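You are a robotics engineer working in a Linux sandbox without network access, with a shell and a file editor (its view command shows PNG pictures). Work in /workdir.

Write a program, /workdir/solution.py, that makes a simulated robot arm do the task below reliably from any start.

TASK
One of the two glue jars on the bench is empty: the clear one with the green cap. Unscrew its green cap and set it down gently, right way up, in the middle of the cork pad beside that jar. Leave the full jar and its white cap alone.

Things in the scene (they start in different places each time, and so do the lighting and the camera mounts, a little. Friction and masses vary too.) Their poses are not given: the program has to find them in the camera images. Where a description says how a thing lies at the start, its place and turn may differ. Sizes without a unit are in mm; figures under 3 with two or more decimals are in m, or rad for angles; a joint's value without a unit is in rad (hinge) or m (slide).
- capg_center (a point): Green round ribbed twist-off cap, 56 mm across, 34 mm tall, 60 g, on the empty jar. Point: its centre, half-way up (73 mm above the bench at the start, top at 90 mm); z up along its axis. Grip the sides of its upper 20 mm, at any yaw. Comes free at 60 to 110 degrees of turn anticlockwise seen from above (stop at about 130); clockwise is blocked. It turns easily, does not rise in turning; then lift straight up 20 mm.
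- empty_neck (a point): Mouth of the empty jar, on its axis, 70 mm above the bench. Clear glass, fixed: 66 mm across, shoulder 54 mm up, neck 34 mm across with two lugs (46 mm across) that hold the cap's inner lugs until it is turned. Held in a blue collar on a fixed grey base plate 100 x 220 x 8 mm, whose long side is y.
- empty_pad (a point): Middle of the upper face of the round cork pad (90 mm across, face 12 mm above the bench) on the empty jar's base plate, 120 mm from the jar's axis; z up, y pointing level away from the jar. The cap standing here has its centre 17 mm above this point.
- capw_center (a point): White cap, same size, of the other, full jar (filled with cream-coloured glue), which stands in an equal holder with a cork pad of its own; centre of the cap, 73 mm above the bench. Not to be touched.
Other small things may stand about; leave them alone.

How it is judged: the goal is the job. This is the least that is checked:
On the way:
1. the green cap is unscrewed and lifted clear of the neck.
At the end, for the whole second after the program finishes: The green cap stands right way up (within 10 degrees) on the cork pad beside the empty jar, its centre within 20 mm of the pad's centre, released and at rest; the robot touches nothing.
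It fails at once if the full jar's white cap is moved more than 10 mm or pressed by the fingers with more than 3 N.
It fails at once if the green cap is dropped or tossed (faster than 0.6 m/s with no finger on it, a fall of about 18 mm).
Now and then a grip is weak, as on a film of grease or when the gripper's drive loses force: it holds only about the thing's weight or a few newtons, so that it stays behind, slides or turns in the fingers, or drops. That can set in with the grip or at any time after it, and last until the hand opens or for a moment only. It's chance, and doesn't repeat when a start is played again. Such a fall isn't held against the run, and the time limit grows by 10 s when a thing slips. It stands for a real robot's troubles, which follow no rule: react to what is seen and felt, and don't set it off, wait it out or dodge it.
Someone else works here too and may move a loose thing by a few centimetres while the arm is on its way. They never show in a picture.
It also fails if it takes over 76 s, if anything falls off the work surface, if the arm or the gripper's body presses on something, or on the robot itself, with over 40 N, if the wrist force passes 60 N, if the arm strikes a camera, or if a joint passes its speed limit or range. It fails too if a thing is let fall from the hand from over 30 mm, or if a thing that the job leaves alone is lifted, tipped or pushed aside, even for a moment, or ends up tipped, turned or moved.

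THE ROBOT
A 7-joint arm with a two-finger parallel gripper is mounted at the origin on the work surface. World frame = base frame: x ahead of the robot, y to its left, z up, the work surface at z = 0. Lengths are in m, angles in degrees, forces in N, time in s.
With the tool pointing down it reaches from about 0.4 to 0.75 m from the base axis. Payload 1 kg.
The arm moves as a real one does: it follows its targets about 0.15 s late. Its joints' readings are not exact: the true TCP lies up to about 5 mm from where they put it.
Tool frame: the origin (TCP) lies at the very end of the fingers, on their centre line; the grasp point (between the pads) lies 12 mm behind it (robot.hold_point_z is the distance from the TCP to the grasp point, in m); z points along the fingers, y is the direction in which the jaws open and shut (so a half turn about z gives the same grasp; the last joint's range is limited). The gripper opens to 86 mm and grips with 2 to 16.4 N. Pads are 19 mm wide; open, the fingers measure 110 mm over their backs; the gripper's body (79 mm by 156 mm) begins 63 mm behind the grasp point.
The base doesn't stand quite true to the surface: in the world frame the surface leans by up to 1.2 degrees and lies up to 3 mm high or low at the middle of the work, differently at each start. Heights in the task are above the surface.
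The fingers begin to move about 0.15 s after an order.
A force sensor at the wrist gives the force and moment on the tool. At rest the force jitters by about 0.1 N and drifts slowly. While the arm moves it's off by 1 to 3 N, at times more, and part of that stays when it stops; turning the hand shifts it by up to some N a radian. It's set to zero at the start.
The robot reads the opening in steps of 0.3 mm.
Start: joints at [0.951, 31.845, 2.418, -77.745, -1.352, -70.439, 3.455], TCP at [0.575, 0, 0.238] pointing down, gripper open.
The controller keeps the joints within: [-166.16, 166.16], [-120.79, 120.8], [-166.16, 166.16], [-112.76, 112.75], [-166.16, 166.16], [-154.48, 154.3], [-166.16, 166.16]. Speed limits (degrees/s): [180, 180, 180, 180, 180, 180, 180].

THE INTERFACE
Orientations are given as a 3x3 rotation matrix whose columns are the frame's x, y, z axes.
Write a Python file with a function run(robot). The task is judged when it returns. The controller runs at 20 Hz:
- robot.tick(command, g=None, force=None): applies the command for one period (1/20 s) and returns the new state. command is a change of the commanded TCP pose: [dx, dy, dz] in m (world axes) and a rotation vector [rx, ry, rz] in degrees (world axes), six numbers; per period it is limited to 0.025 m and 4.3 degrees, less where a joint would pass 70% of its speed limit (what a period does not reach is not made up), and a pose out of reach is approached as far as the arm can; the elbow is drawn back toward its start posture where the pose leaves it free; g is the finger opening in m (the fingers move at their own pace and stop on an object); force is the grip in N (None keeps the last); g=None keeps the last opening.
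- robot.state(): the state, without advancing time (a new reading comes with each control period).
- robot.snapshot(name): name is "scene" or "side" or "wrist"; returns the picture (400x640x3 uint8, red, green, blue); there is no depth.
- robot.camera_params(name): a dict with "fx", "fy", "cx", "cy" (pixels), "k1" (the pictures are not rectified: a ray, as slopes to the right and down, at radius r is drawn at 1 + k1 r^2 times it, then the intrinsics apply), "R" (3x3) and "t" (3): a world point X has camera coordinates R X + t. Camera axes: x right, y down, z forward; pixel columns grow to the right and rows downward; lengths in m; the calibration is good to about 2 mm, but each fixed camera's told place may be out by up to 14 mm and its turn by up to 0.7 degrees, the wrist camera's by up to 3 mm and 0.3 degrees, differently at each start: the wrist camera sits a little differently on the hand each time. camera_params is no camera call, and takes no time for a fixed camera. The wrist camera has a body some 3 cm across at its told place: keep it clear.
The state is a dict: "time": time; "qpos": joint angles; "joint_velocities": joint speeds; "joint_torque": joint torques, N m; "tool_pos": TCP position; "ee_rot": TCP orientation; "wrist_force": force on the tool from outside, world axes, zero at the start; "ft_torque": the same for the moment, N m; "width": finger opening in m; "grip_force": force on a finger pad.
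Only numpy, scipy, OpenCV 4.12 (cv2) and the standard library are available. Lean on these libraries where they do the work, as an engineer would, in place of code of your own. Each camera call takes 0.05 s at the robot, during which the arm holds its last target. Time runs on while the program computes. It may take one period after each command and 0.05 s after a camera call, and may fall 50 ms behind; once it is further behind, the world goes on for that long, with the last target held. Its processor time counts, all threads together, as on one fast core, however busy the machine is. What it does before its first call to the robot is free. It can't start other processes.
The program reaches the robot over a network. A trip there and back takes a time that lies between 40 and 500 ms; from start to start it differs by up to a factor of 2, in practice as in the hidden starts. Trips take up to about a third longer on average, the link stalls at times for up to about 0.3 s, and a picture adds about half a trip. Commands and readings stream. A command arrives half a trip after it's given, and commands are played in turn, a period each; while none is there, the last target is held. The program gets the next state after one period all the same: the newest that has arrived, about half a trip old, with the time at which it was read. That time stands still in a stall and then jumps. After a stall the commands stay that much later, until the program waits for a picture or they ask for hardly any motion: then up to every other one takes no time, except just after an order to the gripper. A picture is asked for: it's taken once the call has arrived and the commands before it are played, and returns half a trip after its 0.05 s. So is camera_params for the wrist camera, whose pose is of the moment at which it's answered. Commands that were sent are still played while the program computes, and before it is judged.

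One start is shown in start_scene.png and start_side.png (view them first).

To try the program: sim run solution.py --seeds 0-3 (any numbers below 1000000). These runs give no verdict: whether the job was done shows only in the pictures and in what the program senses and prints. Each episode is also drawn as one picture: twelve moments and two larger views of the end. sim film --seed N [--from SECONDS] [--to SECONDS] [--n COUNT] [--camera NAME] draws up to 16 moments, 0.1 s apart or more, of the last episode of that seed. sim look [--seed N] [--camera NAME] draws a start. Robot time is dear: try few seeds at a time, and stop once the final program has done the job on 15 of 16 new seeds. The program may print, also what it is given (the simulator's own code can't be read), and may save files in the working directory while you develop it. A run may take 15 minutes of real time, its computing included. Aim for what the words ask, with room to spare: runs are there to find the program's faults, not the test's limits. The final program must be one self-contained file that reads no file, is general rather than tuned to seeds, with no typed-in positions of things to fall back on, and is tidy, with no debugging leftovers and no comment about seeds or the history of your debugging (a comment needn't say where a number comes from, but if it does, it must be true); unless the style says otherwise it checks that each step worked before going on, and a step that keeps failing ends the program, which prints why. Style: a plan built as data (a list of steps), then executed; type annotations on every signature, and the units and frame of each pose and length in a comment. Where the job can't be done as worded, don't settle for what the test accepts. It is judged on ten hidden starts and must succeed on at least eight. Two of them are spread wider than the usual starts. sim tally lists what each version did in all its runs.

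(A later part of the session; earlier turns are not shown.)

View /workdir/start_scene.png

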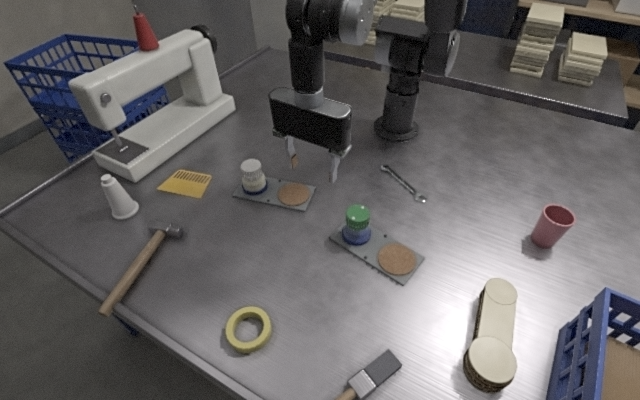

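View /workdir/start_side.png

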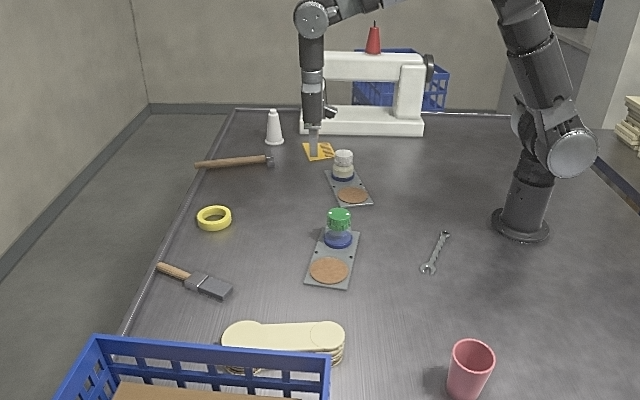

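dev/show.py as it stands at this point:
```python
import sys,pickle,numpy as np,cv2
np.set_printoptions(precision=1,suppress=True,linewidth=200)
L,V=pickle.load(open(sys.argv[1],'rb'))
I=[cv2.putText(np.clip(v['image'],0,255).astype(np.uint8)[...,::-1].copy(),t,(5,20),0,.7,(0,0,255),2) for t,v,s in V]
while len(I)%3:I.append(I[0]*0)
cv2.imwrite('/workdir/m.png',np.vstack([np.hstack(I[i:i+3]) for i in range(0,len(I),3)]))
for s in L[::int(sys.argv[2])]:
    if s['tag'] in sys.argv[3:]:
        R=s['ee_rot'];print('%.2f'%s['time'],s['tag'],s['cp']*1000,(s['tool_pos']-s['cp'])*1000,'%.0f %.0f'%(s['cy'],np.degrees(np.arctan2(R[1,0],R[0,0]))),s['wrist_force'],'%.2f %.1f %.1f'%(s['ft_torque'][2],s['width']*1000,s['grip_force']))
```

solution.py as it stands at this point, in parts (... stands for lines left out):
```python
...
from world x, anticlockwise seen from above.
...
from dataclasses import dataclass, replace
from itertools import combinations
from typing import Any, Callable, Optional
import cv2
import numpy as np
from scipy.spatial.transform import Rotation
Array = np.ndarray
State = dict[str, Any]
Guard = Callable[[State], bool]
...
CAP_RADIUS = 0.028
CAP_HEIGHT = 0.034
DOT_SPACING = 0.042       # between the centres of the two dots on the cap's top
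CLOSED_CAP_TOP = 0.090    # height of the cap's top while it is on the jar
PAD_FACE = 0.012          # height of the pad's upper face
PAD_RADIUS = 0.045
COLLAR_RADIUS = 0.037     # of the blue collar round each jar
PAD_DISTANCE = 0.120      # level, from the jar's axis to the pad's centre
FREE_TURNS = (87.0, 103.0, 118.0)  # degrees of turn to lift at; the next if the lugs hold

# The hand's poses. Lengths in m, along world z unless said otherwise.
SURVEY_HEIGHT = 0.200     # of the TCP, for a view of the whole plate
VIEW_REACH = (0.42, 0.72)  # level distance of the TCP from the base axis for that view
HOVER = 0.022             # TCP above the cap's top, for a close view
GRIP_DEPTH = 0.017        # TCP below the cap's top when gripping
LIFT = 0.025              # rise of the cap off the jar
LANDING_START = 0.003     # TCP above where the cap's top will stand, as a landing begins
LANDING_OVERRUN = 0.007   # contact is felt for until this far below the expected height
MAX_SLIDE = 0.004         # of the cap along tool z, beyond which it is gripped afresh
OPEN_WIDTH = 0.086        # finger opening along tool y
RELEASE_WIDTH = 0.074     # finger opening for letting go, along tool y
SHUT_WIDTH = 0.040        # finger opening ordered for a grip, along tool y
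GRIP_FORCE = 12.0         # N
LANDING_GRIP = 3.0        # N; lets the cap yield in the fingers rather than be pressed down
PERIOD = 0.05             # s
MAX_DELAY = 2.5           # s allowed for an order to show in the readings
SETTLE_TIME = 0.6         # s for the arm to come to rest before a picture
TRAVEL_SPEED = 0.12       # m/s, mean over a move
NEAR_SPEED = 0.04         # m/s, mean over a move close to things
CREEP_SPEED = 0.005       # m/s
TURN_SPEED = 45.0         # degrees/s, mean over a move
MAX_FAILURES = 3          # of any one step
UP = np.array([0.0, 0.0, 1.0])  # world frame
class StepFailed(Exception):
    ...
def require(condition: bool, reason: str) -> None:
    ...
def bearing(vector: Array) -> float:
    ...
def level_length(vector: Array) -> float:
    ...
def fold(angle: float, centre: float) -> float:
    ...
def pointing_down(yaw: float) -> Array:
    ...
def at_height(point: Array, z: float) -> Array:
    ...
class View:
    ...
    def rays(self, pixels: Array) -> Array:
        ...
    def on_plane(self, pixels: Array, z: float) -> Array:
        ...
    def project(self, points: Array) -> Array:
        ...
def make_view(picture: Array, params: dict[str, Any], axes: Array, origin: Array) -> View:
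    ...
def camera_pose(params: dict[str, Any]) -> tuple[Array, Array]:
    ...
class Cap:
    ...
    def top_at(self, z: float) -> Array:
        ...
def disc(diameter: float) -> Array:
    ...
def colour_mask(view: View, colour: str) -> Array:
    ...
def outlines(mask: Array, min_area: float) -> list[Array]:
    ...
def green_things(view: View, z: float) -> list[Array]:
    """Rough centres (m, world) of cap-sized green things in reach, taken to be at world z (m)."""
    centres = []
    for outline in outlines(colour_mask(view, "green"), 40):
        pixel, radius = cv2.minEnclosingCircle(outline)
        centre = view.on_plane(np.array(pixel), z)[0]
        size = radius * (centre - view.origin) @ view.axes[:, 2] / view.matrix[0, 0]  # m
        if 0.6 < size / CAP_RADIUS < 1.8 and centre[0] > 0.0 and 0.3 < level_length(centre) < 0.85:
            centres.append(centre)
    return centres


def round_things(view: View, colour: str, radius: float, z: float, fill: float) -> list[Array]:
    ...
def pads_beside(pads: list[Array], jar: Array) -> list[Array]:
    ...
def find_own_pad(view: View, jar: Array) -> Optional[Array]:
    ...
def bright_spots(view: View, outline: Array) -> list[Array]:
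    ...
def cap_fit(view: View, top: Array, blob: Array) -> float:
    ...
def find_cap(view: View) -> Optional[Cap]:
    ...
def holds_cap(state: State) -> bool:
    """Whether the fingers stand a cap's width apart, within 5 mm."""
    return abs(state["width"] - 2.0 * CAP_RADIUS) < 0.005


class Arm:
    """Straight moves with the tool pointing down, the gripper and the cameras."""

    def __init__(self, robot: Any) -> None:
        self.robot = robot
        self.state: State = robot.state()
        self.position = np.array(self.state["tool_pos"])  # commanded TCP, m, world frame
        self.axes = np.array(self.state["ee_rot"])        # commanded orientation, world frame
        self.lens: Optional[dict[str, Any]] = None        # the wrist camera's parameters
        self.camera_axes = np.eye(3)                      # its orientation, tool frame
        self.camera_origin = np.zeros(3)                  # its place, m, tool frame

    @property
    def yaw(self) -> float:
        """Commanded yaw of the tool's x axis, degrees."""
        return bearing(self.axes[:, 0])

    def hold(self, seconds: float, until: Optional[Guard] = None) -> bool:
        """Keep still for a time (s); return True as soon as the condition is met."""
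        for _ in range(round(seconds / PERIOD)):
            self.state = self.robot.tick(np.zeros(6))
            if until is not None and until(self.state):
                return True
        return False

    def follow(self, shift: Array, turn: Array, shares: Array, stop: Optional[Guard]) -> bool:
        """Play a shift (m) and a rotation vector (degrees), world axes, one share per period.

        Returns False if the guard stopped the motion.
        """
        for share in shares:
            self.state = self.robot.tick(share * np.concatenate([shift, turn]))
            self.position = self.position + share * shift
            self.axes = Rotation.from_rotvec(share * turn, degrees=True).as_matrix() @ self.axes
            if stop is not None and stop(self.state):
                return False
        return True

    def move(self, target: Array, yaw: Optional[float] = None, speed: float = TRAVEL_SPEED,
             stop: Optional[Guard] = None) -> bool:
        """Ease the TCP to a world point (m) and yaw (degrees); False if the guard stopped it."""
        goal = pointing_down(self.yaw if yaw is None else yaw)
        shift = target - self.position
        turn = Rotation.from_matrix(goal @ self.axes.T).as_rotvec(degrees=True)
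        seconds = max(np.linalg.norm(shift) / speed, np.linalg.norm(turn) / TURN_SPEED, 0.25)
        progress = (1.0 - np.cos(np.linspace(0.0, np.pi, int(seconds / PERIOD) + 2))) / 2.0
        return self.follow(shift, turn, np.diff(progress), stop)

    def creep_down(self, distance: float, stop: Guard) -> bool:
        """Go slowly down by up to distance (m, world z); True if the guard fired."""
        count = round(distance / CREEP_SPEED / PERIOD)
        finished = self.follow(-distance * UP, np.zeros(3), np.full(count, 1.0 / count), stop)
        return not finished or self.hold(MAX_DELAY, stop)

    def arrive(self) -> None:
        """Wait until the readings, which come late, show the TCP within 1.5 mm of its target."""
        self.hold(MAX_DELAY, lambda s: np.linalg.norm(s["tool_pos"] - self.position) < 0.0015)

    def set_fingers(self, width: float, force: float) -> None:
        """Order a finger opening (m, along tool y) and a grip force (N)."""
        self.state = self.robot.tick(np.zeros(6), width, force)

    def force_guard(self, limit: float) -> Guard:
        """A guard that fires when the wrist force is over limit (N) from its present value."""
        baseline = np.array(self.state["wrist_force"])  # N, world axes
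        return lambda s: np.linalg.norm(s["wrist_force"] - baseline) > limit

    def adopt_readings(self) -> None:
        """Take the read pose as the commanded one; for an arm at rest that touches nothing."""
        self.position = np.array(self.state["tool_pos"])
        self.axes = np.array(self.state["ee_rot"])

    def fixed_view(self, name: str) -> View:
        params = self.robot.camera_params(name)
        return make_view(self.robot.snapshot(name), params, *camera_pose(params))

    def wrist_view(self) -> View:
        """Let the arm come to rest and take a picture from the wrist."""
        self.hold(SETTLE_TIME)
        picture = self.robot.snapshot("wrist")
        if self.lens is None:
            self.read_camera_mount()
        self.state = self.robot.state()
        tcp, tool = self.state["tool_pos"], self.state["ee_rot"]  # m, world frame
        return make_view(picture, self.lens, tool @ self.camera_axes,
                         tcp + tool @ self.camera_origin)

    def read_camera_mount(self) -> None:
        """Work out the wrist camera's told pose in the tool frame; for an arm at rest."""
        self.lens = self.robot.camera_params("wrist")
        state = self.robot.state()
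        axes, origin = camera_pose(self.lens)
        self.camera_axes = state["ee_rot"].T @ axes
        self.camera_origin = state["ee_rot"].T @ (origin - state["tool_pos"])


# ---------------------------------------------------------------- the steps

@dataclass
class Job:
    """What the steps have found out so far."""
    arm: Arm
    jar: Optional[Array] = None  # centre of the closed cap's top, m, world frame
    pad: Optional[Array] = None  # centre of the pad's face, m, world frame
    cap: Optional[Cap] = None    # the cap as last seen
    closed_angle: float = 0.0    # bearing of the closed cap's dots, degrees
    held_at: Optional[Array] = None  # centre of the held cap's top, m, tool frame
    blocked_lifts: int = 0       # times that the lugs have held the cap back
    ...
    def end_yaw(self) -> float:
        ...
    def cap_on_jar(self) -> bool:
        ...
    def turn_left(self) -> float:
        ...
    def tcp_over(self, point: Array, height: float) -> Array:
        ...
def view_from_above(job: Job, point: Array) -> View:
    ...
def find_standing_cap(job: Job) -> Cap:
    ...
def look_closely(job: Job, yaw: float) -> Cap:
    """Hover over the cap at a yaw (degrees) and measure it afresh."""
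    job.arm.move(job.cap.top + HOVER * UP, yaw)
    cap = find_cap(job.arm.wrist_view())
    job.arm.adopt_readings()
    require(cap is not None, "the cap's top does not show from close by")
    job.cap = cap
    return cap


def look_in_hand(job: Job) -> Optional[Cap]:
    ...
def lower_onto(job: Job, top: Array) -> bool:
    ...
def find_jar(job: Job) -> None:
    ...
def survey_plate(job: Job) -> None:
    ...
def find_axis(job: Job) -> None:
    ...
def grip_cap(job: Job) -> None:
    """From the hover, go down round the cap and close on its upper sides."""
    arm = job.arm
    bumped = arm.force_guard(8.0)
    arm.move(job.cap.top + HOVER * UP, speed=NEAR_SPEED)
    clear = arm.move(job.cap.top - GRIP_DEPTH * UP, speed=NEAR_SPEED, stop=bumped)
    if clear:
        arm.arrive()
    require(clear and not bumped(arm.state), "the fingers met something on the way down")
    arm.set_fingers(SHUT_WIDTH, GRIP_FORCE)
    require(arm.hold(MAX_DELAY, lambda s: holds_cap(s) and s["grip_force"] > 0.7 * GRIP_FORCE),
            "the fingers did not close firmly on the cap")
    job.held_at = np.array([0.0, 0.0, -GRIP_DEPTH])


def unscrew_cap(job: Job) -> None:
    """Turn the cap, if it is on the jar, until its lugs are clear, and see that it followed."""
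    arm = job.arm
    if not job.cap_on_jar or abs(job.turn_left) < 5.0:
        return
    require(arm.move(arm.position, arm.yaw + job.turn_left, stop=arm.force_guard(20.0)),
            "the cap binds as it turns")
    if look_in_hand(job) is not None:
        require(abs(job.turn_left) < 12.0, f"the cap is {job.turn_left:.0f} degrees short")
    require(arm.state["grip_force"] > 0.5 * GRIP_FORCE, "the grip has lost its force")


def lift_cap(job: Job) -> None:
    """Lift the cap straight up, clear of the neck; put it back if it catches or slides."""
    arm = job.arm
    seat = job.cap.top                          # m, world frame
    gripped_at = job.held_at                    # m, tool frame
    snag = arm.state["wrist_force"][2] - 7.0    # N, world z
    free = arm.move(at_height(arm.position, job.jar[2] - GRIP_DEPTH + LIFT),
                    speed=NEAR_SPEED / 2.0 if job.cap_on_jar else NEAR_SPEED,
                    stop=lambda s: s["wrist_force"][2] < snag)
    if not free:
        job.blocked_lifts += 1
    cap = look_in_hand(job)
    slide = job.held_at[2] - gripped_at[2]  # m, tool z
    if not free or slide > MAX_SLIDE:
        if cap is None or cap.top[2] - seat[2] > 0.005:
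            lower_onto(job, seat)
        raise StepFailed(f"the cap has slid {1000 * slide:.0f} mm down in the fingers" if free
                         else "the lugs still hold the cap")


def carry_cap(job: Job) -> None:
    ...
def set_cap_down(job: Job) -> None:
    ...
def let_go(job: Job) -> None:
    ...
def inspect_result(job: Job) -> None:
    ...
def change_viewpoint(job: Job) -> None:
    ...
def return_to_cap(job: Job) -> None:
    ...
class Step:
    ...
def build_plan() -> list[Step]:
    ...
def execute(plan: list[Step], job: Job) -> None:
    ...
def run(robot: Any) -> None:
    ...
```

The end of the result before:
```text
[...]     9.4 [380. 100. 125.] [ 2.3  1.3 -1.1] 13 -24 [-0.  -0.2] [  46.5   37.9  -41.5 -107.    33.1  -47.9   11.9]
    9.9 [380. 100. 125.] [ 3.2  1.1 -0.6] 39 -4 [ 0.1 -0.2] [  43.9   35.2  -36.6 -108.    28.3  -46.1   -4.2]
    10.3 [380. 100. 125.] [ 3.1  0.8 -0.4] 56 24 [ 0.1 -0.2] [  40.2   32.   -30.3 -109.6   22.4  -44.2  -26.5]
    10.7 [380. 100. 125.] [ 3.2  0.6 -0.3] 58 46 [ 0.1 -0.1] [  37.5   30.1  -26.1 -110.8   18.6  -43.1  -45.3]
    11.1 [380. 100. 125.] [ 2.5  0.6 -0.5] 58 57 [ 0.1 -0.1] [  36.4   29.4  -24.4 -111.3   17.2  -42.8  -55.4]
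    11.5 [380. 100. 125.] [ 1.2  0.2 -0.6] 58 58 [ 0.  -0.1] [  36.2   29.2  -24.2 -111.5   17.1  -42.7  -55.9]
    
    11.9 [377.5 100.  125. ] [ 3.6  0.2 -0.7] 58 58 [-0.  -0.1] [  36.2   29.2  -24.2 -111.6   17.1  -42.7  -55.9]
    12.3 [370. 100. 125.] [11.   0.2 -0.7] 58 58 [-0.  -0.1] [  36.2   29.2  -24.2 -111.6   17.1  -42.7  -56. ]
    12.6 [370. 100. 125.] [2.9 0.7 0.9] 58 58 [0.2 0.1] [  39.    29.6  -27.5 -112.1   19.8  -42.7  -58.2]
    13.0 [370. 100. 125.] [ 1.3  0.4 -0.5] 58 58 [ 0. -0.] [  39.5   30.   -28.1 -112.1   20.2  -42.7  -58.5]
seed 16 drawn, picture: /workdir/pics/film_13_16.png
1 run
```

```bash
cd /workdir; cat > dev/edit5.py <<'E'
s=open('solution.py').read()
def rep(a,b):
    global s
    assert s.count(a)==1,a
    s=s.replace(a,b)
rep("(0.42, 0.72)","(0.43, 0.72)")
rep("LIFT = 0.025 ","FLOAT = 0.001             # rise of the cap within its play, so that it turns unloaded\nLIFT = 0.025 ")
rep('''    job.arm.move(job.cap.top + HOVER * UP, yaw)
''','''    job.arm.move(job.cap.top + HOVER * UP, yaw)
    job.arm.arrive()
''')
rep('''    blocked_lifts: int''','''    idle_force: float = 0.0      # wrist force with the hand empty, N, world z
    blocked_lifts: int''')
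rep('''    bumped = arm.force_guard(8.0)
''','''    job.idle_force = arm.state["wrist_force"][2]
    bumped = arm.force_guard(8.0)
''')
rep('''    require(arm.move(arm.position, arm.yaw + job.turn_left, stop=arm.force_guard(20.0)),''','''    arm.move(arm.position + FLOAT * UP)
    require(arm.move(arm.position, arm.yaw + job.turn_left, stop=arm.force_guard(28.0)),''')
i=s.index('    seat = job.cap.top ');j=s.index('    if not free:\n')
s=s[:i]+'''    seat = job.cap.top        # m, world frame
    gripped_at = job.held_at  # m, tool frame

    def snagged(state: State) -> bool:
        return state["wrist_force"][2] < job.idle_force - 8.0  # N, world z

    free = arm.move(at_height(arm.position, job.jar[2] - GRIP_DEPTH + LIFT),
                    speed=NEAR_SPEED / 2.0 if job.cap_on_jar else NEAR_SPEED,
                    stop=snagged) and not arm.hold(SETTLE_TIME, snagged)
'''+s[j:]
rep('''    def snagged(state: State) -> bool:
        return state["wrist_force"][2] < job.idle_force - 8.0  # N, world z
''','''    def snagged(state: State) -> bool:
        return state["wrist_force"][2] < unloaded - 8.0
''')
rep('''    gripped_at = job.held_at  # m, tool frame
''','''    gripped_at = job.held_at  # m, tool frame
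    unloaded = min(job.idle_force, arm.state["wrist_force"][2])  # N, world z
''')
open('solution.py','w').write(s)
E
grep -q idle_force solution.py || python3 dev/edit5.py
cat solution.py dev/tail.py > dev/logged.py; sim run dev/logged.py --seeds 34;  python3 dev/show.py $(ls -t dev/logs/*|head -1) 5 unscrew lift; sed -n '/the steps$/,$p' solution.py
```

```text
seed 34: ran (34.58 s)
  peaks (forces smoothed over 0.04 s; joint_speed as a share of its limit): {'wrist_N': 7.84, 'joint_speed': 0.43}
  printed:
      view survey plate t=5.2 [382.1 220.1  92.8] 13.3 tool [ 37.5  58.4 117.7] F [ 0.4 -0.1  0.8]
      view find axis    t=8.9 [382.1 217.3  90.9] -167.1 tool [-2.7  0.8 23.9] F [ 0.6 -0.1  0.8]
      view find axis    t=12.1 [381.3 218.6  91.5] 13.3 tool [-1.1 -1.2 21.4] F [ 0.4 -0.1  0.9]
      view unscrew      t=18.4 [383.3 216.4  91. ] 100.6 tool [ -0.7   0.2 -15.9] F [ 0.9 -1.   7.1]
      view lift         t=21.5 [382.6 218.2 116.4] 100.4 tool [ -0.4   0.3 -16.3] F [ 0.3 -0.4  0.1]
      view carry        t=25.0 [363.1 337.   67.3] 100.4 tool [ -0.4   0.3 -16.3] F [ 0.5 -0.2  0. ]
      view inspect      t=33.0 [363.  337.   47.7] 100.5 tool [-0.   0.2 90.8] F [ 0.4 -0.2  0.8]
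    the cap stands 0.1 mm from the middle of the pad
    /workdir/dev/logs/16178475.pkl jar [382.3 218.5  91.7] pad [363.  337.   13.7]
seed 34 drawn, picture: /workdir/pics/film_14_34.png
1 run
14.93 unscrew [382.3 218.5  75.2] [ 0.   0.1 -0.3] -14 -14 [ 0.3 -0.1  1. ] -0.00 55.7 12.0
15.18 unscrew [382.3 218.5  75.7] [ 0.   0.1 -0.8] -13 -14 [ 0.3 -0.3  0.9] -0.01 55.7 12.0
15.46 unscrew [382.3 218.5  75.7] [ 0.1  0.1 -0.8] -7 -14 [ 0.2 -0.1  0.9] -0.01 55.7 12.0
15.68 unscrew [382.3 218.5  75.7] [-0.1  0.1 -0.8] 5 -14 [ 0.4 -0.1  0.8] -0.02 55.7 12.0
15.94 unscrew [382.3 218.5  75.7] [ 0.1 -0.1 -0.9] 21 -12 [-0.3  0.   6.9] -0.01 55.7 12.0
16.18 unscrew [382.3 218.5  75.7] [ 1.  -0.2 -0.9] 39 -5 [ 0.8 -0.2  7.3] -0.02 55.7 12.0
16.44 unscrew [382.3 218.5  75.7] [ 1.2 -0.2 -0.8] 55 9 [ 0.7 -0.2  6.3] -0.00 55.7 12.0
16.68 unscrew [382.3 218.5  75.7] [ 1.1 -0.3 -0.8] 67 25 [ 0.5 -0.2  7.6] -0.02 55.7 12.0
16.96 unscrew [382.3 218.5  75.7] [ 0.6 -0.9 -0.7] 73 44 [0.6 0.1 7.5] -0.02 55.7 12.0
17.19 unscrew [382.3 218.5  75.7] [ 0.7 -1.4 -0.7] 73 58 [ 0.5 -1.   7. ] -0.01 55.7 12.0
17.40 unscrew [382.3 218.5  75.7] [ 0.8 -1.5 -0.7] 73 67 [ 0.7 -1.1  6.8] -0.02 55.7 12.0
18.51 lift [382.3 218.5  75.8] [ 0.9 -1.4 -0.7] 73 73 [ 0.9 -1.   7.1] -0.03 55.7 12.0
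18.73 lift [382.3 218.5  79. ] [ 0.9 -1.4 -3.9] 73 73 [ 0.8 -1.   7.1] -0.02 55.7 12.0
18.99 lift [382.3 218.5  85.5] [  0.9  -1.4 -10.4] 73 73 [ 0.8 -0.9  7. ] -0.02 55.7 12.0
19.24 lift [382.3 218.5  92.8] [ -1.3  -1.2 -17.3] 73 73 [ 1.3  0.4 -0.4] -0.02 55.7 12.0
19.50 lift [382.3 218.5  98.2] [ -1.4  -0.9 -14.6] 73 73 [ 1.4  0.2 -0.4] -0.01 55.7 12.0
19.76 lift [382.3 218.5  99.7] [-1.1 -0.4 -7.6] 73 73 [ 1.3 -0.1  0. ] 0.01 55.7 12.0
20.02 lift [382.3 218.5  99.7] [-0.5  0.1 -1.8] 73 73 [0.3 0.  0.1] -0.02 55.7 12.0
20.26 lift [382.3 218.5  99.7] [-0.2  0.1 -0.1] 73 73 [ 0.4 -0.2  0. ] -0.02 55.7 12.0
20.50 lift [382.3 218.5  99.7] [-0.1  0.1  0. ] 73 73 [ 0.3 -0.3  0.1] 0.01 55.7 12.0
20.75 lift [382.3 218.5  99.7] [0.1 0.  0.2] 73 73 [ 0.5 -0.4  0.2] 0.01 55.7 12.0
# ---------------------------------------------------------------- the steps

@dataclass
class Job:
    """What the steps have found out so far."""
    arm: Arm
    jar: Optional[Array] = None  # centre of the closed cap's top, m, world frame
    pad: Optional[Array] = None  # centre of the pad's face, m, world frame
    cap: Optional[Cap] = None    # the cap as last seen
    closed_angle: float = 0.0    # bearing of the closed cap's dots, degrees
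    held_at: Optional[Array] = None  # centre of the held cap's top, m, tool frame
    idle_force: float = 0.0      # wrist force with the hand empty, N, world z
    blocked_lifts: int = 0       # times that the lugs have held the cap back
    view_shift: float = 0.0      # degrees of yaw added to look past glare

    @property
    def end_yaw(self) -> float:
        """The hand's yaw (degrees) after unscrewing; centres the turn in the wrist's range."""
        return bearing(self.jar) + FREE_TURNS[0] / 2.0 + self.view_shift

    @property
    def cap_on_jar(self) -> bool:
        offset = self.cap.top - self.jar  # m, world frame
        return level_length(offset) < 0.010 and abs(offset[2]) < 0.008

    @property
    def turn_left(self) -> float:
        """Degrees that the cap still has to turn anticlockwise before it is lifted."""
        turned = fold(self.cap.angle - self.closed_angle, 65.0)
        return FREE_TURNS[self.blocked_lifts] - turned

    def tcp_over(self, point: Array, height: float) -> Array:
        """TCP position a height above a point, the held cap centred over it (m, world frame)."""
        return at_height(point - self.arm.axes @ self.held_at, point[2] + height)


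def view_from_above(job: Job, point: Array) -> View:
    """A wide wrist view with a world point (m) ahead of the fingers and the plate across it."""
    yaw = fold(bearing(job.pad - job.jar) - 90.0, 0.0) + job.view_shift
    tcp = point - pointing_down(yaw) @ [0.05, 0.0, 0.0]  # m: world frame less tool frame offset
    tcp *= np.clip(level_length(tcp), *VIEW_REACH) / level_length(tcp)
    job.arm.move(at_height(tcp, SURVEY_HEIGHT), yaw)
    view = job.arm.wrist_view()
    job.arm.adopt_readings()
    return view


def find_standing_cap(job: Job) -> Cap:
    """Look for the released cap from where the hand is, and failing that from higher up."""
    cap = find_cap(job.arm.wrist_view())
    if cap is None:
        cap = find_cap(view_from_above(job, (job.jar + job.pad) / 2.0))
    require(cap is not None, "the cap's top is not in sight; it has tipped over or rolled away")
    height = cap.top[2] - job.jar[2] + CLOSED_CAP_TOP  # m above the bench, along world z
    require(CAP_HEIGHT - 0.020 < height < CLOSED_CAP_TOP + 0.020, "the cap has tipped over")
    return cap


def look_closely(job: Job, yaw: float) -> Cap:
    """Hover over the cap at a yaw (degrees) and measure it afresh."""
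    job.arm.move(job.cap.top + HOVER * UP, yaw)
    job.arm.arrive()
    cap = find_cap(job.arm.wrist_view())
    job.arm.adopt_readings()
    require(cap is not None, "the cap's top does not show from close by")
    job.cap = cap
    return cap


def look_in_hand(job: Job) -> Optional[Cap]:
    """Check that the cap is still held, and measure it there unless glare hides its dots."""
    cap = find_cap(job.arm.wrist_view())
    state = job.arm.state
    require(holds_cap(state), "the cap has slipped out of the fingers")
    if cap is not None:
        job.cap = cap
        job.held_at = state["ee_rot"].T @ (cap.top - state["tool_pos"])
    return cap


def lower_onto(job: Job, top: Array) -> bool:
    """Lower the held cap until its top is near a world point (m); True if it is felt to stand.

    The slow part begins with the fingertips above that point, so that they cannot
    ram a cap that has fallen out of them.
    """
    arm = job.arm
    arm.move(job.tcp_over(top, LANDING_START), speed=NEAR_SPEED)
    arm.set_fingers(SHUT_WIDTH, LANDING_GRIP)
    contact = arm.state["wrist_force"][2] + 2.0  # N, world z
    stopped = arm.creep_down(LANDING_START + GRIP_DEPTH + LANDING_OVERRUN,
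                             lambda s: s["wrist_force"][2] > contact or not holds_cap(s))
    arm.move(at_height(arm.position, arm.state["tool_pos"][2]))
    return stopped and holds_cap(arm.state)


def find_jar(job: Job) -> None:
    """Find a green cap with a cork pad beside it in either fixed camera."""
    for name in ("scene", "side"):
        view = job.arm.fixed_view(name)
        for centre in green_things(view, CLOSED_CAP_TOP - CAP_HEIGHT / 2.0):
            jar = at_height(centre, CLOSED_CAP_TOP)
            pad = find_own_pad(view, jar)
            if pad is not None:
                job.jar, job.pad = jar, pad
                return
    raise StepFailed("no green cap with a cork pad beside it is in sight")


def survey_plate(job: Job) -> None:
    """Measure the cap and the pad in one wrist view."""
    view = view_from_above(job, (job.jar + job.pad) / 2.0)
    cap = find_cap(view)
    require(cap is not None, "the wrist camera does not see the cap's top")
    require(abs(cap.top[2] - CLOSED_CAP_TOP) < 0.025, "the cap is not at the jar's height")
    expected = job.pad + cap.top - job.jar  # m, world frame
    pads = [pad for pad in round_things(view, "cork", PAD_RADIUS, expected[2], 0.7)
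            if level_length(pad - expected) < PAD_RADIUS]
    require(len(pads) == 1, "the wrist camera does not see the pad")
    job.jar, job.pad, job.cap = cap.top, pads[0], cap


def find_axis(job: Job) -> None:
    """Find the jar's axis from views at both ends of the turn.

    An error in the camera's told place turns with the hand and the jar does not,
    so the two views give both.
    """
    arm = job.arm
    rows, caps = [], []
    for yaw in (job.end_yaw, job.end_yaw - FREE_TURNS[0]):
        caps.append(look_closely(job, yaw))
        rows.append(np.hstack([np.eye(2), arm.axes[:2, :2]]))
    z = np.mean([job.jar[2]] + [cap.top[2] for cap in caps])    # m, world frame
    seen = np.concatenate([cap.top_at(z)[:2] for cap in caps])  # m, world x, y
    solution = np.linalg.solve(np.vstack(rows), seen)
    jar = at_height(solution[:2], z)                            # m, world frame
    mount_error = np.append(solution[2:], 0.0)                  # m, tool frame
    require(level_length(mount_error) < 0.008 and level_length(jar - job.jar) < 0.015,
            "the views of the cap disagree")
    arm.camera_origin = arm.camera_origin - mount_error
    towards_pad = at_height(job.pad - job.jar, 0.0) / level_length(job.pad - job.jar)
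    job.pad = jar + PAD_DISTANCE * towards_pad + (PAD_FACE - CLOSED_CAP_TOP) * UP
    job.jar, job.cap, job.closed_angle = jar, replace(job.cap, top=jar), job.cap.angle


def grip_cap(job: Job) -> None:
    """From the hover, go down round the cap and close on its upper sides."""
    arm = job.arm
    job.idle_force = arm.state["wrist_force"][2]
    bumped = arm.force_guard(8.0)
    arm.move(job.cap.top + HOVER * UP, speed=NEAR_SPEED)
    clear = arm.move(job.cap.top - GRIP_DEPTH * UP, speed=NEAR_SPEED, stop=bumped)
    if clear:
        arm.arrive()
    require(clear and not bumped(arm.state), "the fingers met something on the way down")
    arm.set_fingers(SHUT_WIDTH, GRIP_FORCE)
    require(arm.hold(MAX_DELAY, lambda s: holds_cap(s) and s["grip_force"] > 0.7 * GRIP_FORCE),
            "the fingers did not close firmly on the cap")
    job.held_at = np.array([0.0, 0.0, -GRIP_DEPTH])


def unscrew_cap(job: Job) -> None:
    """Turn the cap, if it is on the jar, until its lugs are clear, and see that it followed."""
    arm = job.arm
    if not job.cap_on_jar or abs(job.turn_left) < 5.0:
        return
    arm.move(arm.position + FLOAT * UP)
    require(arm.move(arm.position, arm.yaw + job.turn_left, stop=arm.force_guard(28.0)),
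            "the cap binds as it turns")
    if look_in_hand(job) is not None:
        require(abs(job.turn_left) < 12.0, f"the cap is {job.turn_left:.0f} degrees short")
    require(arm.state["grip_force"] > 0.5 * GRIP_FORCE, "the grip has lost its force")


def lift_cap(job: Job) -> None:
    """Lift the cap straight up, clear of the neck; put it back if it catches or slides."""
    arm = job.arm
    seat = job.cap.top        # m, world frame
    gripped_at = job.held_at  # m, tool frame
    unloaded = min(job.idle_force, arm.state["wrist_force"][2])  # N, world z

    def snagged(state: State) -> bool:
        return state["wrist_force"][2] < unloaded - 8.0

    free = arm.move(at_height(arm.position, job.jar[2] - GRIP_DEPTH + LIFT),
                    speed=NEAR_SPEED / 2.0 if job.cap_on_jar else NEAR_SPEED,
                    stop=snagged) and not arm.hold(SETTLE_TIME, snagged)
    if not free:
        job.blocked_lifts += 1
    cap = look_in_hand(job)
    slide = job.held_at[2] - gripped_at[2]  # m, tool z
    if not free or slide > MAX_SLIDE:
        if cap is None or cap.top[2] - seat[2] > 0.005:
            lower_onto(job, seat)
        raise StepFailed(f"the cap has slid {1000 * slide:.0f} mm down in the fingers" if free
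                         else "the lugs still hold the cap")


def carry_cap(job: Job) -> None:
    """Take the cap level past the jar, then down to just above the middle of the pad."""
    arm = job.arm
    target = job.tcp_over(job.pad + CAP_HEIGHT * UP, LANDING_START)  # m, world frame
    for waypoint in (at_height(target, arm.position[2]), target):
        require(arm.move(waypoint, speed=2.0 * NEAR_SPEED, stop=lambda s: not holds_cap(s)),
                "the cap has slipped out of the fingers")
    look_in_hand(job)


def set_cap_down(job: Job) -> None:
    """Lower the cap until the wrist feels the pad."""
    touched = lower_onto(job, job.pad + CAP_HEIGHT * UP)
    require(touched, "the pad was not felt under the cap")


def let_go(job: Job) -> None:
    """Open the fingers and rise straight up until they are clear above the jars."""
    arm = job.arm
    arm.set_fingers(RELEASE_WIDTH, LANDING_GRIP)
    require(arm.hold(MAX_DELAY, lambda s: s["width"] > 0.9 * RELEASE_WIDTH),
            "the fingers did not open")
    arm.move(at_height(arm.position, max(arm.position[2], job.jar[2] + LIFT + HOVER)))


def inspect_result(job: Job) -> None:
    """See that the cap stands right way up in the middle of the pad."""
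    offset = find_standing_cap(job).top - CAP_HEIGHT * UP - job.pad  # m, world frame
    report = f"the cap stands {1000 * level_length(offset):.1f} mm from the middle of the pad"
    require(level_length(offset) < 0.010 and abs(offset[2]) < 0.012, report)
    print(report)


def change_viewpoint(job: Job) -> None:
    """Recovery: raise the hand out of the fixed cameras' way, and look from another yaw next."""
    job.view_shift = -30.0 if job.view_shift > 0.0 else 30.0
    job.arm.move(at_height(job.arm.position, 1.5 * SURVEY_HEIGHT))


def return_to_cap(job: Job) -> None:
    """Recovery: let go, find the cap wherever it now stands, and hover over it."""
    let_go(job)
    job.arm.set_fingers(OPEN_WIDTH, GRIP_FORCE)
    job.cap = cap = find_standing_cap(job)
    if job.cap_on_jar:
        job.cap = replace(cap, top=job.jar)
        job.arm.move(job.jar + HOVER * UP, job.end_yaw - job.turn_left)
        job.arm.arrive()
    else:
        yaw = fold(bearing(cap.top - job.jar), bearing(job.jar))  # the jaws pass beside the jar
        job.arm.move(at_height(cap.top, job.arm.position[2]), yaw)
        look_closely(job, yaw)


# ---------------------------------------------------------------- the plan

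@dataclass(frozen=True)
class Step:
    name: str
    action: Callable[[Job], None]             # raises StepFailed if its check does not pass
    recovery: Optional[Callable[[Job], None]]  # done after a failure
    resume_at: str                            # the step to go on from after that


def build_plan() -> list[Step]:
    return [
        Step("find jar", find_jar, change_viewpoint, "find jar"),
        Step("survey plate", survey_plate, change_viewpoint, "find jar"),
        Step("find axis", find_axis, change_viewpoint, "survey plate"),
        Step("grip", grip_cap, return_to_cap, "grip"),
        Step("unscrew", unscrew_cap, return_to_cap, "grip"),
        Step("lift", lift_cap, return_to_cap, "grip"),
        Step("carry", carry_cap, return_to_cap, "grip"),
        Step("set down", set_cap_down, None, "let go"),
        Step("let go", let_go, None, "let go"),
        Step("inspect", inspect_result, return_to_cap, "grip"),
    ]


def execute(plan: list[Step], job: Job) -> None:
    """Run the steps in order, recovering from failures; give up on a step that keeps failing."""
    names = [step.name for step in plan]
    failures = dict.fromkeys(names, 0)
    index = 0
    while index < len(plan):
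        step = plan[index]
        try:
            step.action(job)
            index += 1
        except StepFailed as failure:
            print(f"'{step.name}' failed at {job.arm.state['time']:.1f} s: {failure}")
            failures[step.name] += 1
            require(failures[step.name] < MAX_FAILURES, f"'{step.name}' keeps failing: {failure}")
            if step.recovery is not None:
                step.recovery(job)
            index = names.index(step.resume_at)


def run(robot: Any) -> None:
    cv2.setNumThreads(1)
    try:
        execute(build_plan(), Job(Arm(robot)))
    except StepFailed as failure:
        print(f"Stopped: {failure}")
```

```bash
cd /workdir; cat > dev/edit6.py <<'E'
s=open('solution.py').read()
def rep(a,b):
    global s
    assert s.count(a)==1,a
    s=s.replace(a,b)
rep("LANDING_OVERRUN = 0.007   # contact is felt for until this far below the expected height","LANDING_WINDOW = 0.008    # contact is believed only this near to the expected height")
rep('''    stopped = arm.creep_down(LANDING_START + GRIP_DEPTH + LANDING_OVERRUN,
                             lambda s: s["wrist_force"][2] > contact or not holds_cap(s))
''','''
    def landed_or_lost(state: State) -> bool:
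        gap = state["tool_pos"][2] - job.held_at[2] - top[2]  # m under the cap, world z
        return (gap < LANDING_WINDOW and state["wrist_force"][2] > contact) or not holds_cap(state)

    stopped = arm.creep_down(LANDING_START + GRIP_DEPTH + LANDING_WINDOW, landed_or_lost)
''')
rep('set_cap_down, None, "let go"','set_cap_down, let_go, "inspect"')
rep("  # m: world frame less tool frame offset","  # m, world frame")
rep('''    jar: Optional[Array] = None  # centre''','''    jar: Optional[Array] = None      # centre''')
rep('''    pad: Optional[Array] = None  # centre''','''    pad: Optional[Array] = None      # centre''')
rep("= None    # the cap as","= None        # the cap as")
rep("0.0    # bearing of the closed","0.0        # bearing of the closed")
rep("0.0      # wrist force with","0.0          # wrist force with")
rep("0       # times that","0           # times that")
rep("0.0      # degrees of yaw","0.0          # degrees of yaw")
rep("None]             # raises","None]              # raises")
rep("str                            # the step","str                             # the step")
rep("            jar = at_height(centre, CLOSED_CAP_TOP)\n            pad = find_own_pad(view, jar)\n","            jar = at_height(centre, CLOSED_CAP_TOP)  # m, world frame\n            pad = find_own_pad(view, jar)            # m, world frame\n")
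rep("        shift = target - self.position\n","        shift = target - self.position  # m, world frame\n")
rep("if yaw is None else yaw)\n","if yaw is None else yaw)  # world frame\n")
rep("view.on_plane(np.array(pixel), z)[0]\n","view.on_plane(np.array(pixel), z)[0]  # m, world frame\n")
open('solution.py','w').write(s)
E
grep -q LANDING_WINDOW solution.py || python3 dev/edit6.py; sim run solution.py --seeds 100-103
```

```text
seed 100: ran (31.79 s)
  peaks (forces smoothed over 0.04 s; joint_speed as a share of its limit): {'wrist_N': 10.03, 'joint_speed': 0.38}
  printed:
    the cap stands 0.3 mm from the middle of the pad
seed 101: ran (33.18 s)
  peaks (forces smoothed over 0.04 s; joint_speed as a share of its limit): {'wrist_N': 7.53, 'joint_speed': 0.32}
  printed:
    the cap stands 1.4 mm from the middle of the pad
seed 102: ran (32.75 s)
  peaks (forces smoothed over 0.04 s; joint_speed as a share of its limit): {'wrist_N': 6.81, 'joint_speed': 0.38}
  printed:
    the cap stands 0.7 mm from the middle of the pad
seed 103: ran (31.96 s)
  peaks (forces smoothed over 0.04 s; joint_speed as a share of its limit): {'wrist_N': 8.11, 'joint_speed': 0.36}
  printed:
    the cap stands 1.2 mm from the middle of the pad
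seed 100 drawn, picture: /workdir/pics/film_18_100.png
seed 101 drawn, picture: /workdir/pics/film_18_101.png
seed 102 drawn, picture: /workdir/pics/film_18_102.png
seed 103 drawn, picture: /workdir/pics/film_18_103.png
4 run
```

```bash
cd /workdir; sim run solution.py --seeds 104-109
```

```text
seed 104: ran (31.03 s)
  peaks (forces smoothed over 0.04 s; joint_speed as a share of its limit): {'wrist_N': 7.25, 'joint_speed': 0.38}
  printed:
    the cap stands 0.2 mm from the middle of the pad
seed 105: ran (31.82 s)
  peaks (forces smoothed over 0.04 s; joint_speed as a share of its limit): {'wrist_N': 7.29, 'joint_speed': 0.38}
  printed:
    the cap stands 0.4 mm from the middle of the pad
seed 106: ran (35.13 s)
  peaks (forces smoothed over 0.04 s; joint_speed as a share of its limit): {'wrist_N': 10.42, 'joint_speed': 0.35}
  printed:
    'set down' failed at 30.9 s: the pad was not felt under the cap
    the cap stands 1.6 mm from the middle of the pad
seed 107: ran (35.35 s)
  peaks (forces smoothed over 0.04 s; joint_speed as a share of its limit): {'wrist_N': 6.23, 'joint_speed': 0.36}
  printed:
    the cap stands 1.0 mm from the middle of the pad
seed 108: ran (31.78 s)
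  peaks (forces smoothed over 0.04 s; joint_speed as a share of its limit): {'wrist_N': 5.77, 'joint_speed': 0.4}
  printed:
    the cap stands 2.3 mm from the middle of the pad
seed 109: ran (32.39 s)
  peaks (forces smoothed over 0.04 s; joint_speed as a share of its limit): {'wrist_N': 10.15, 'joint_speed': 0.35}
  printed:
    the cap stands 1.7 mm from the middle of the pad
seed 104 drawn, picture: /workdir/pics/film_24_104.png
seed 105 drawn, picture: /workdir/pics/film_24_105.png
seed 106 drawn, picture: /workdir/pics/film_24_106.png
seed 107 drawn, picture: /workdir/pics/film_24_107.png
seed 108 drawn, picture: /workdir/pics/film_24_108.png
seed 109 drawn, picture: /workdir/pics/film_24_109.png
6 run
```

```bash
cd /workdir; sim tally | tail -3; f=$(sim film --seed 106 --from 21 --to 32.25 --n 16 --camera wrist | awk '{print $2}'); cp $f m.png
```

View /workdir/m.png

```text
version 9, dev/t3.py: 1 runs, on seeds 16; peak wrist force 2 N, highest fall 0 mm, largest shift of a thing to be left alone 0 mm
version 10, dev/logged.py: 1 runs, on seeds 34; peak wrist force 8 N, highest fall 0 mm, largest shift of a thing to be left alone 0 mm
version 11, solution.py as it stands: 10 runs, on seeds 100-109; peak wrist force 10 N, highest fall 0 mm, largest shift of a thing to be left alone 0 mm
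```

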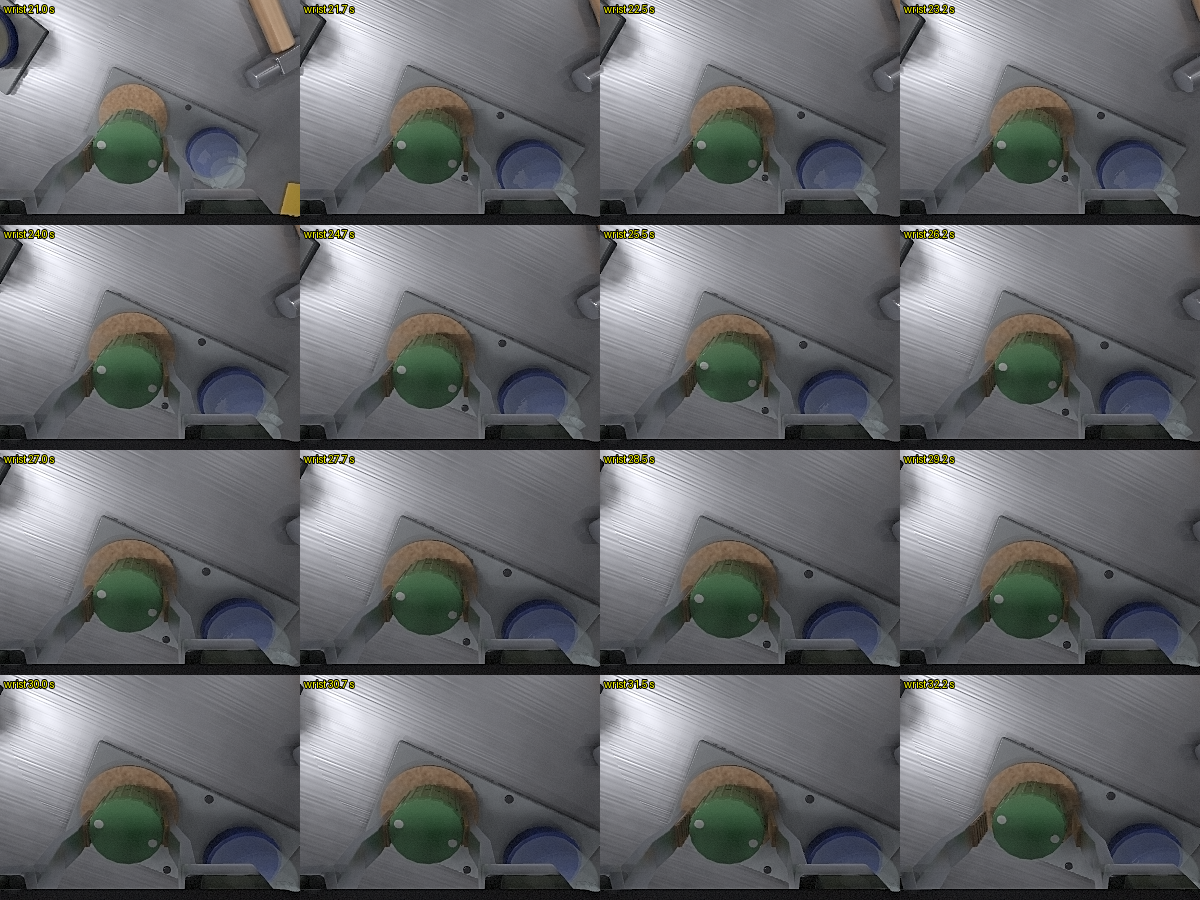

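```bash
cd /workdir; sim run solution.py --seeds 106; sim run solution.py --seeds 110-115; sim tally
python3 - <<'E'
import cv2,glob,numpy as np
I=[]
for s in range(100,116):
    im=cv2.imread(sorted(glob.glob(f'/workdir/pics/film_*_{s}.png'))[0])[675:]
    I.append(cv2.putText(cv2.resize(im,(660,252),interpolation=cv2.INTER_AREA),str(s),(5,40),0,.8,(0,0,255),2))
I+=[I[0]*0]*2
cv2.imwrite('/workdir/m.png',np.vstack([np.hstack(I[i:i+3]) for i in range(0,18,3)]))
E
```

View /workdir/m.png

```text
seed 106: ran (31.91 s)
  peaks (forces smoothed over 0.04 s; joint_speed as a share of its limit): {'wrist_N': 10.42, 'joint_speed': 0.35}
  printed:
    the cap stands 1.3 mm from the middle of the pad
seed 106 drawn, picture: /workdir/pics/film_25_106.png
1 run
seed 110: ran (29.84 s)
  peaks (forces smoothed over 0.04 s; joint_speed as a share of its limit): {'wrist_N': 10.81, 'joint_speed': 0.34}
  printed:
    the cap stands 1.9 mm from the middle of the pad
seed 111: ran (29.24 s)
  peaks (forces smoothed over 0.04 s; joint_speed as a share of its limit): {'wrist_N': 10.24, 'joint_speed': 0.35}
  printed:
    the cap stands 1.1 mm from the middle of the pad
seed 112: ran (33.22 s)
  peaks (forces smoothed over 0.04 s; joint_speed as a share of its limit): {'wrist_N': 10.33, 'joint_speed': 0.37}
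  printed:
    the cap stands 1.0 mm from the middle of the pad
seed 113: ran (31.15 s)
  peaks (forces smoothed over 0.04 s; joint_speed as a share of its limit): {'wrist_N': 5.94, 'joint_speed': 0.43}
  printed:
    the cap stands 1.1 mm from the middle of the pad
seed 114: ran (33.57 s)
  peaks (forces smoothed over 0.04 s; joint_speed as a share of its limit): {'wrist_N': 6.4, 'joint_speed': 0.34}
  printed:
    the cap stands 1.6 mm from the middle of the pad
seed 115: ran (32.16 s)
  peaks (forces smoothed over 0.04 s; joint_speed as a share of its limit): {'wrist_N': 6.67, 'joint_speed': 0.33}
  printed:
    the cap stands 1.5 mm from the middle of the pad
seed 110 drawn, picture: /workdir/pics/film_31_110.png
seed 111 drawn, picture: /workdir/pics/film_31_111.png
seed 112 drawn, picture: /workdir/pics/film_31_112.png
seed 113 drawn, picture: /workdir/pics/film_31_113.png
seed 114 drawn, picture: /workdir/pics/film_31_114.png
seed 115 drawn, picture: /workdir/pics/film_31_115.png
6 run
version 1, dev/probe.py: 1 runs, on seeds 0; peak wrist force 2 N, highest fall 0 mm, largest shift of a thing to be left alone 0 mm
version 2, dev/exp1.py: 1 runs, on seeds 0; peak wrist force 20 N, highest fall 0 mm, largest shift of a thing to be left alone 0 mm
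version 3, dev/logged.py: 3 runs, on seeds 0-2; peak wrist force 10 N, highest fall 0 mm, largest shift of a thing to be left alone 0 mm
version 4, dev/t1.py: 1 runs, on seeds 3; peak wrist force 7 N, highest fall 0 mm, largest shift of a thing to be left alone 0 mm
version 5, dev/t2.py: 1 runs, on seeds 4; peak wrist force 7 N, highest fall 38 mm, largest shift of a thing to be left alone 0 mm
version 6, dev/t1.py: 1 runs, on seeds 5; peak wrist force 7 N, highest fall 14 mm, largest shift of a thing to be left alone 0 mm
version 7, dev/t2.py: 1 runs, on seeds 6; peak wrist force 2 N, highest fall 19 mm, largest shift of a thing to be left alone 0 mm
version 8, dev/logged.py: 3 runs, on seeds 16,34,38; peak wrist force 21 N, highest fall 1 mm, largest shift of a thing to be left alone 0 mm
version 9, dev/t3.py: 1 runs, on seeds 16; peak wrist force 2 N, highest fall 0 mm, largest shift of a thing to be left alone 0 mm
version 10, dev/logged.py: 1 runs, on seeds 34; peak wrist force 8 N, highest fall 0 mm, largest shift of a thing to be left alone 0 mm
version 11, solution.py as it stands: 17 runs, on seeds 100-115; peak wrist force 11 N, highest fall 0 mm, largest shift of a thing to be left alone 0 mm
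```

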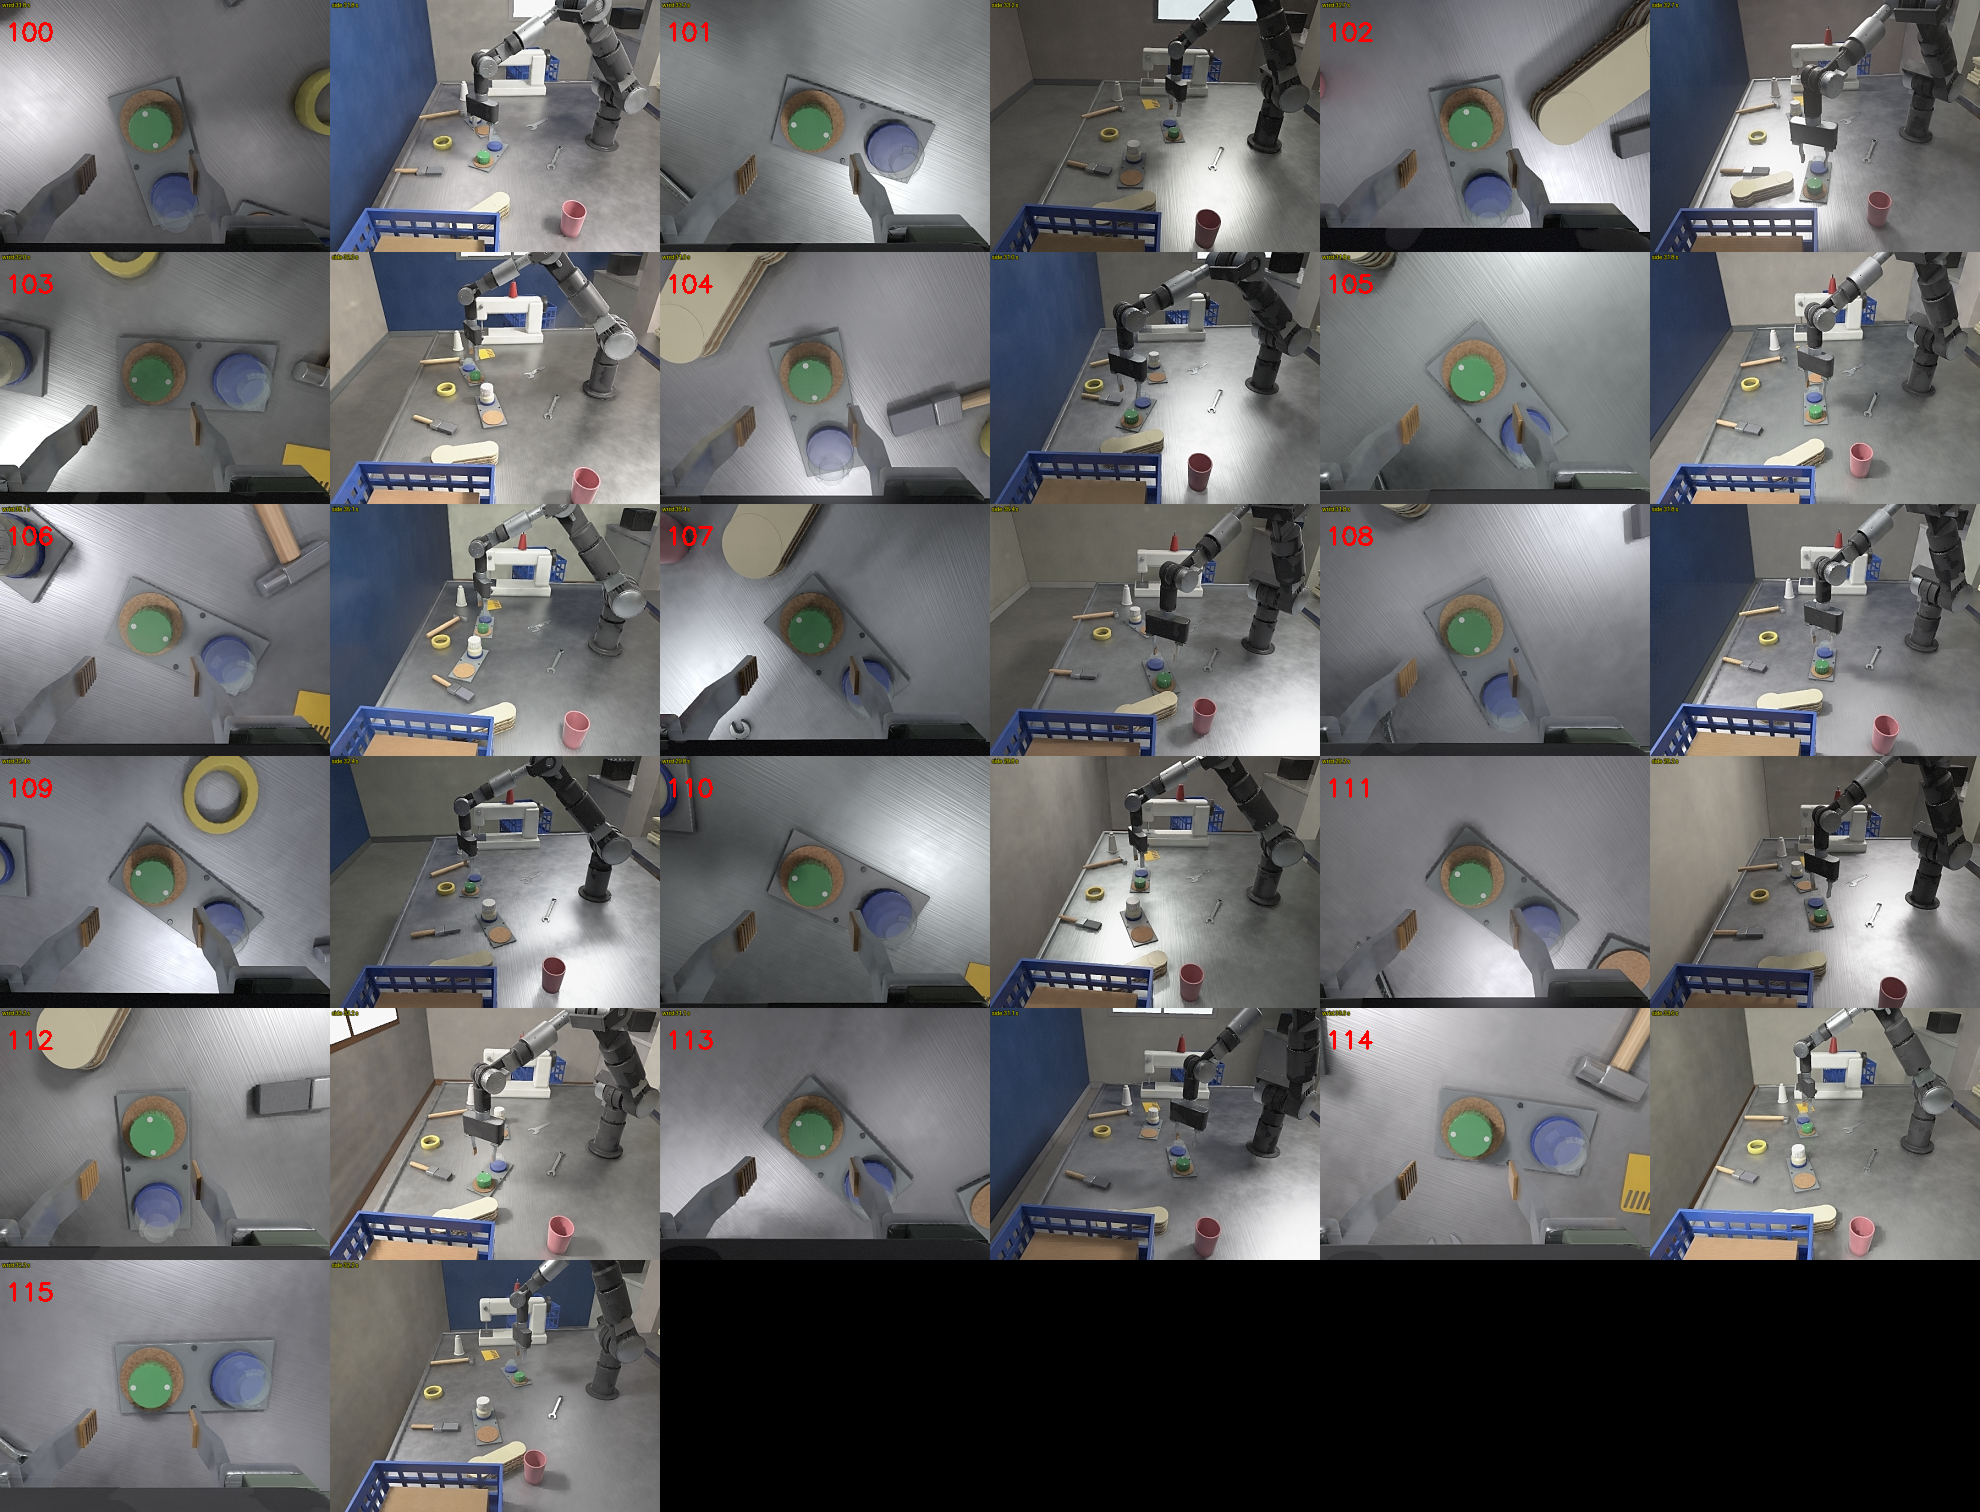

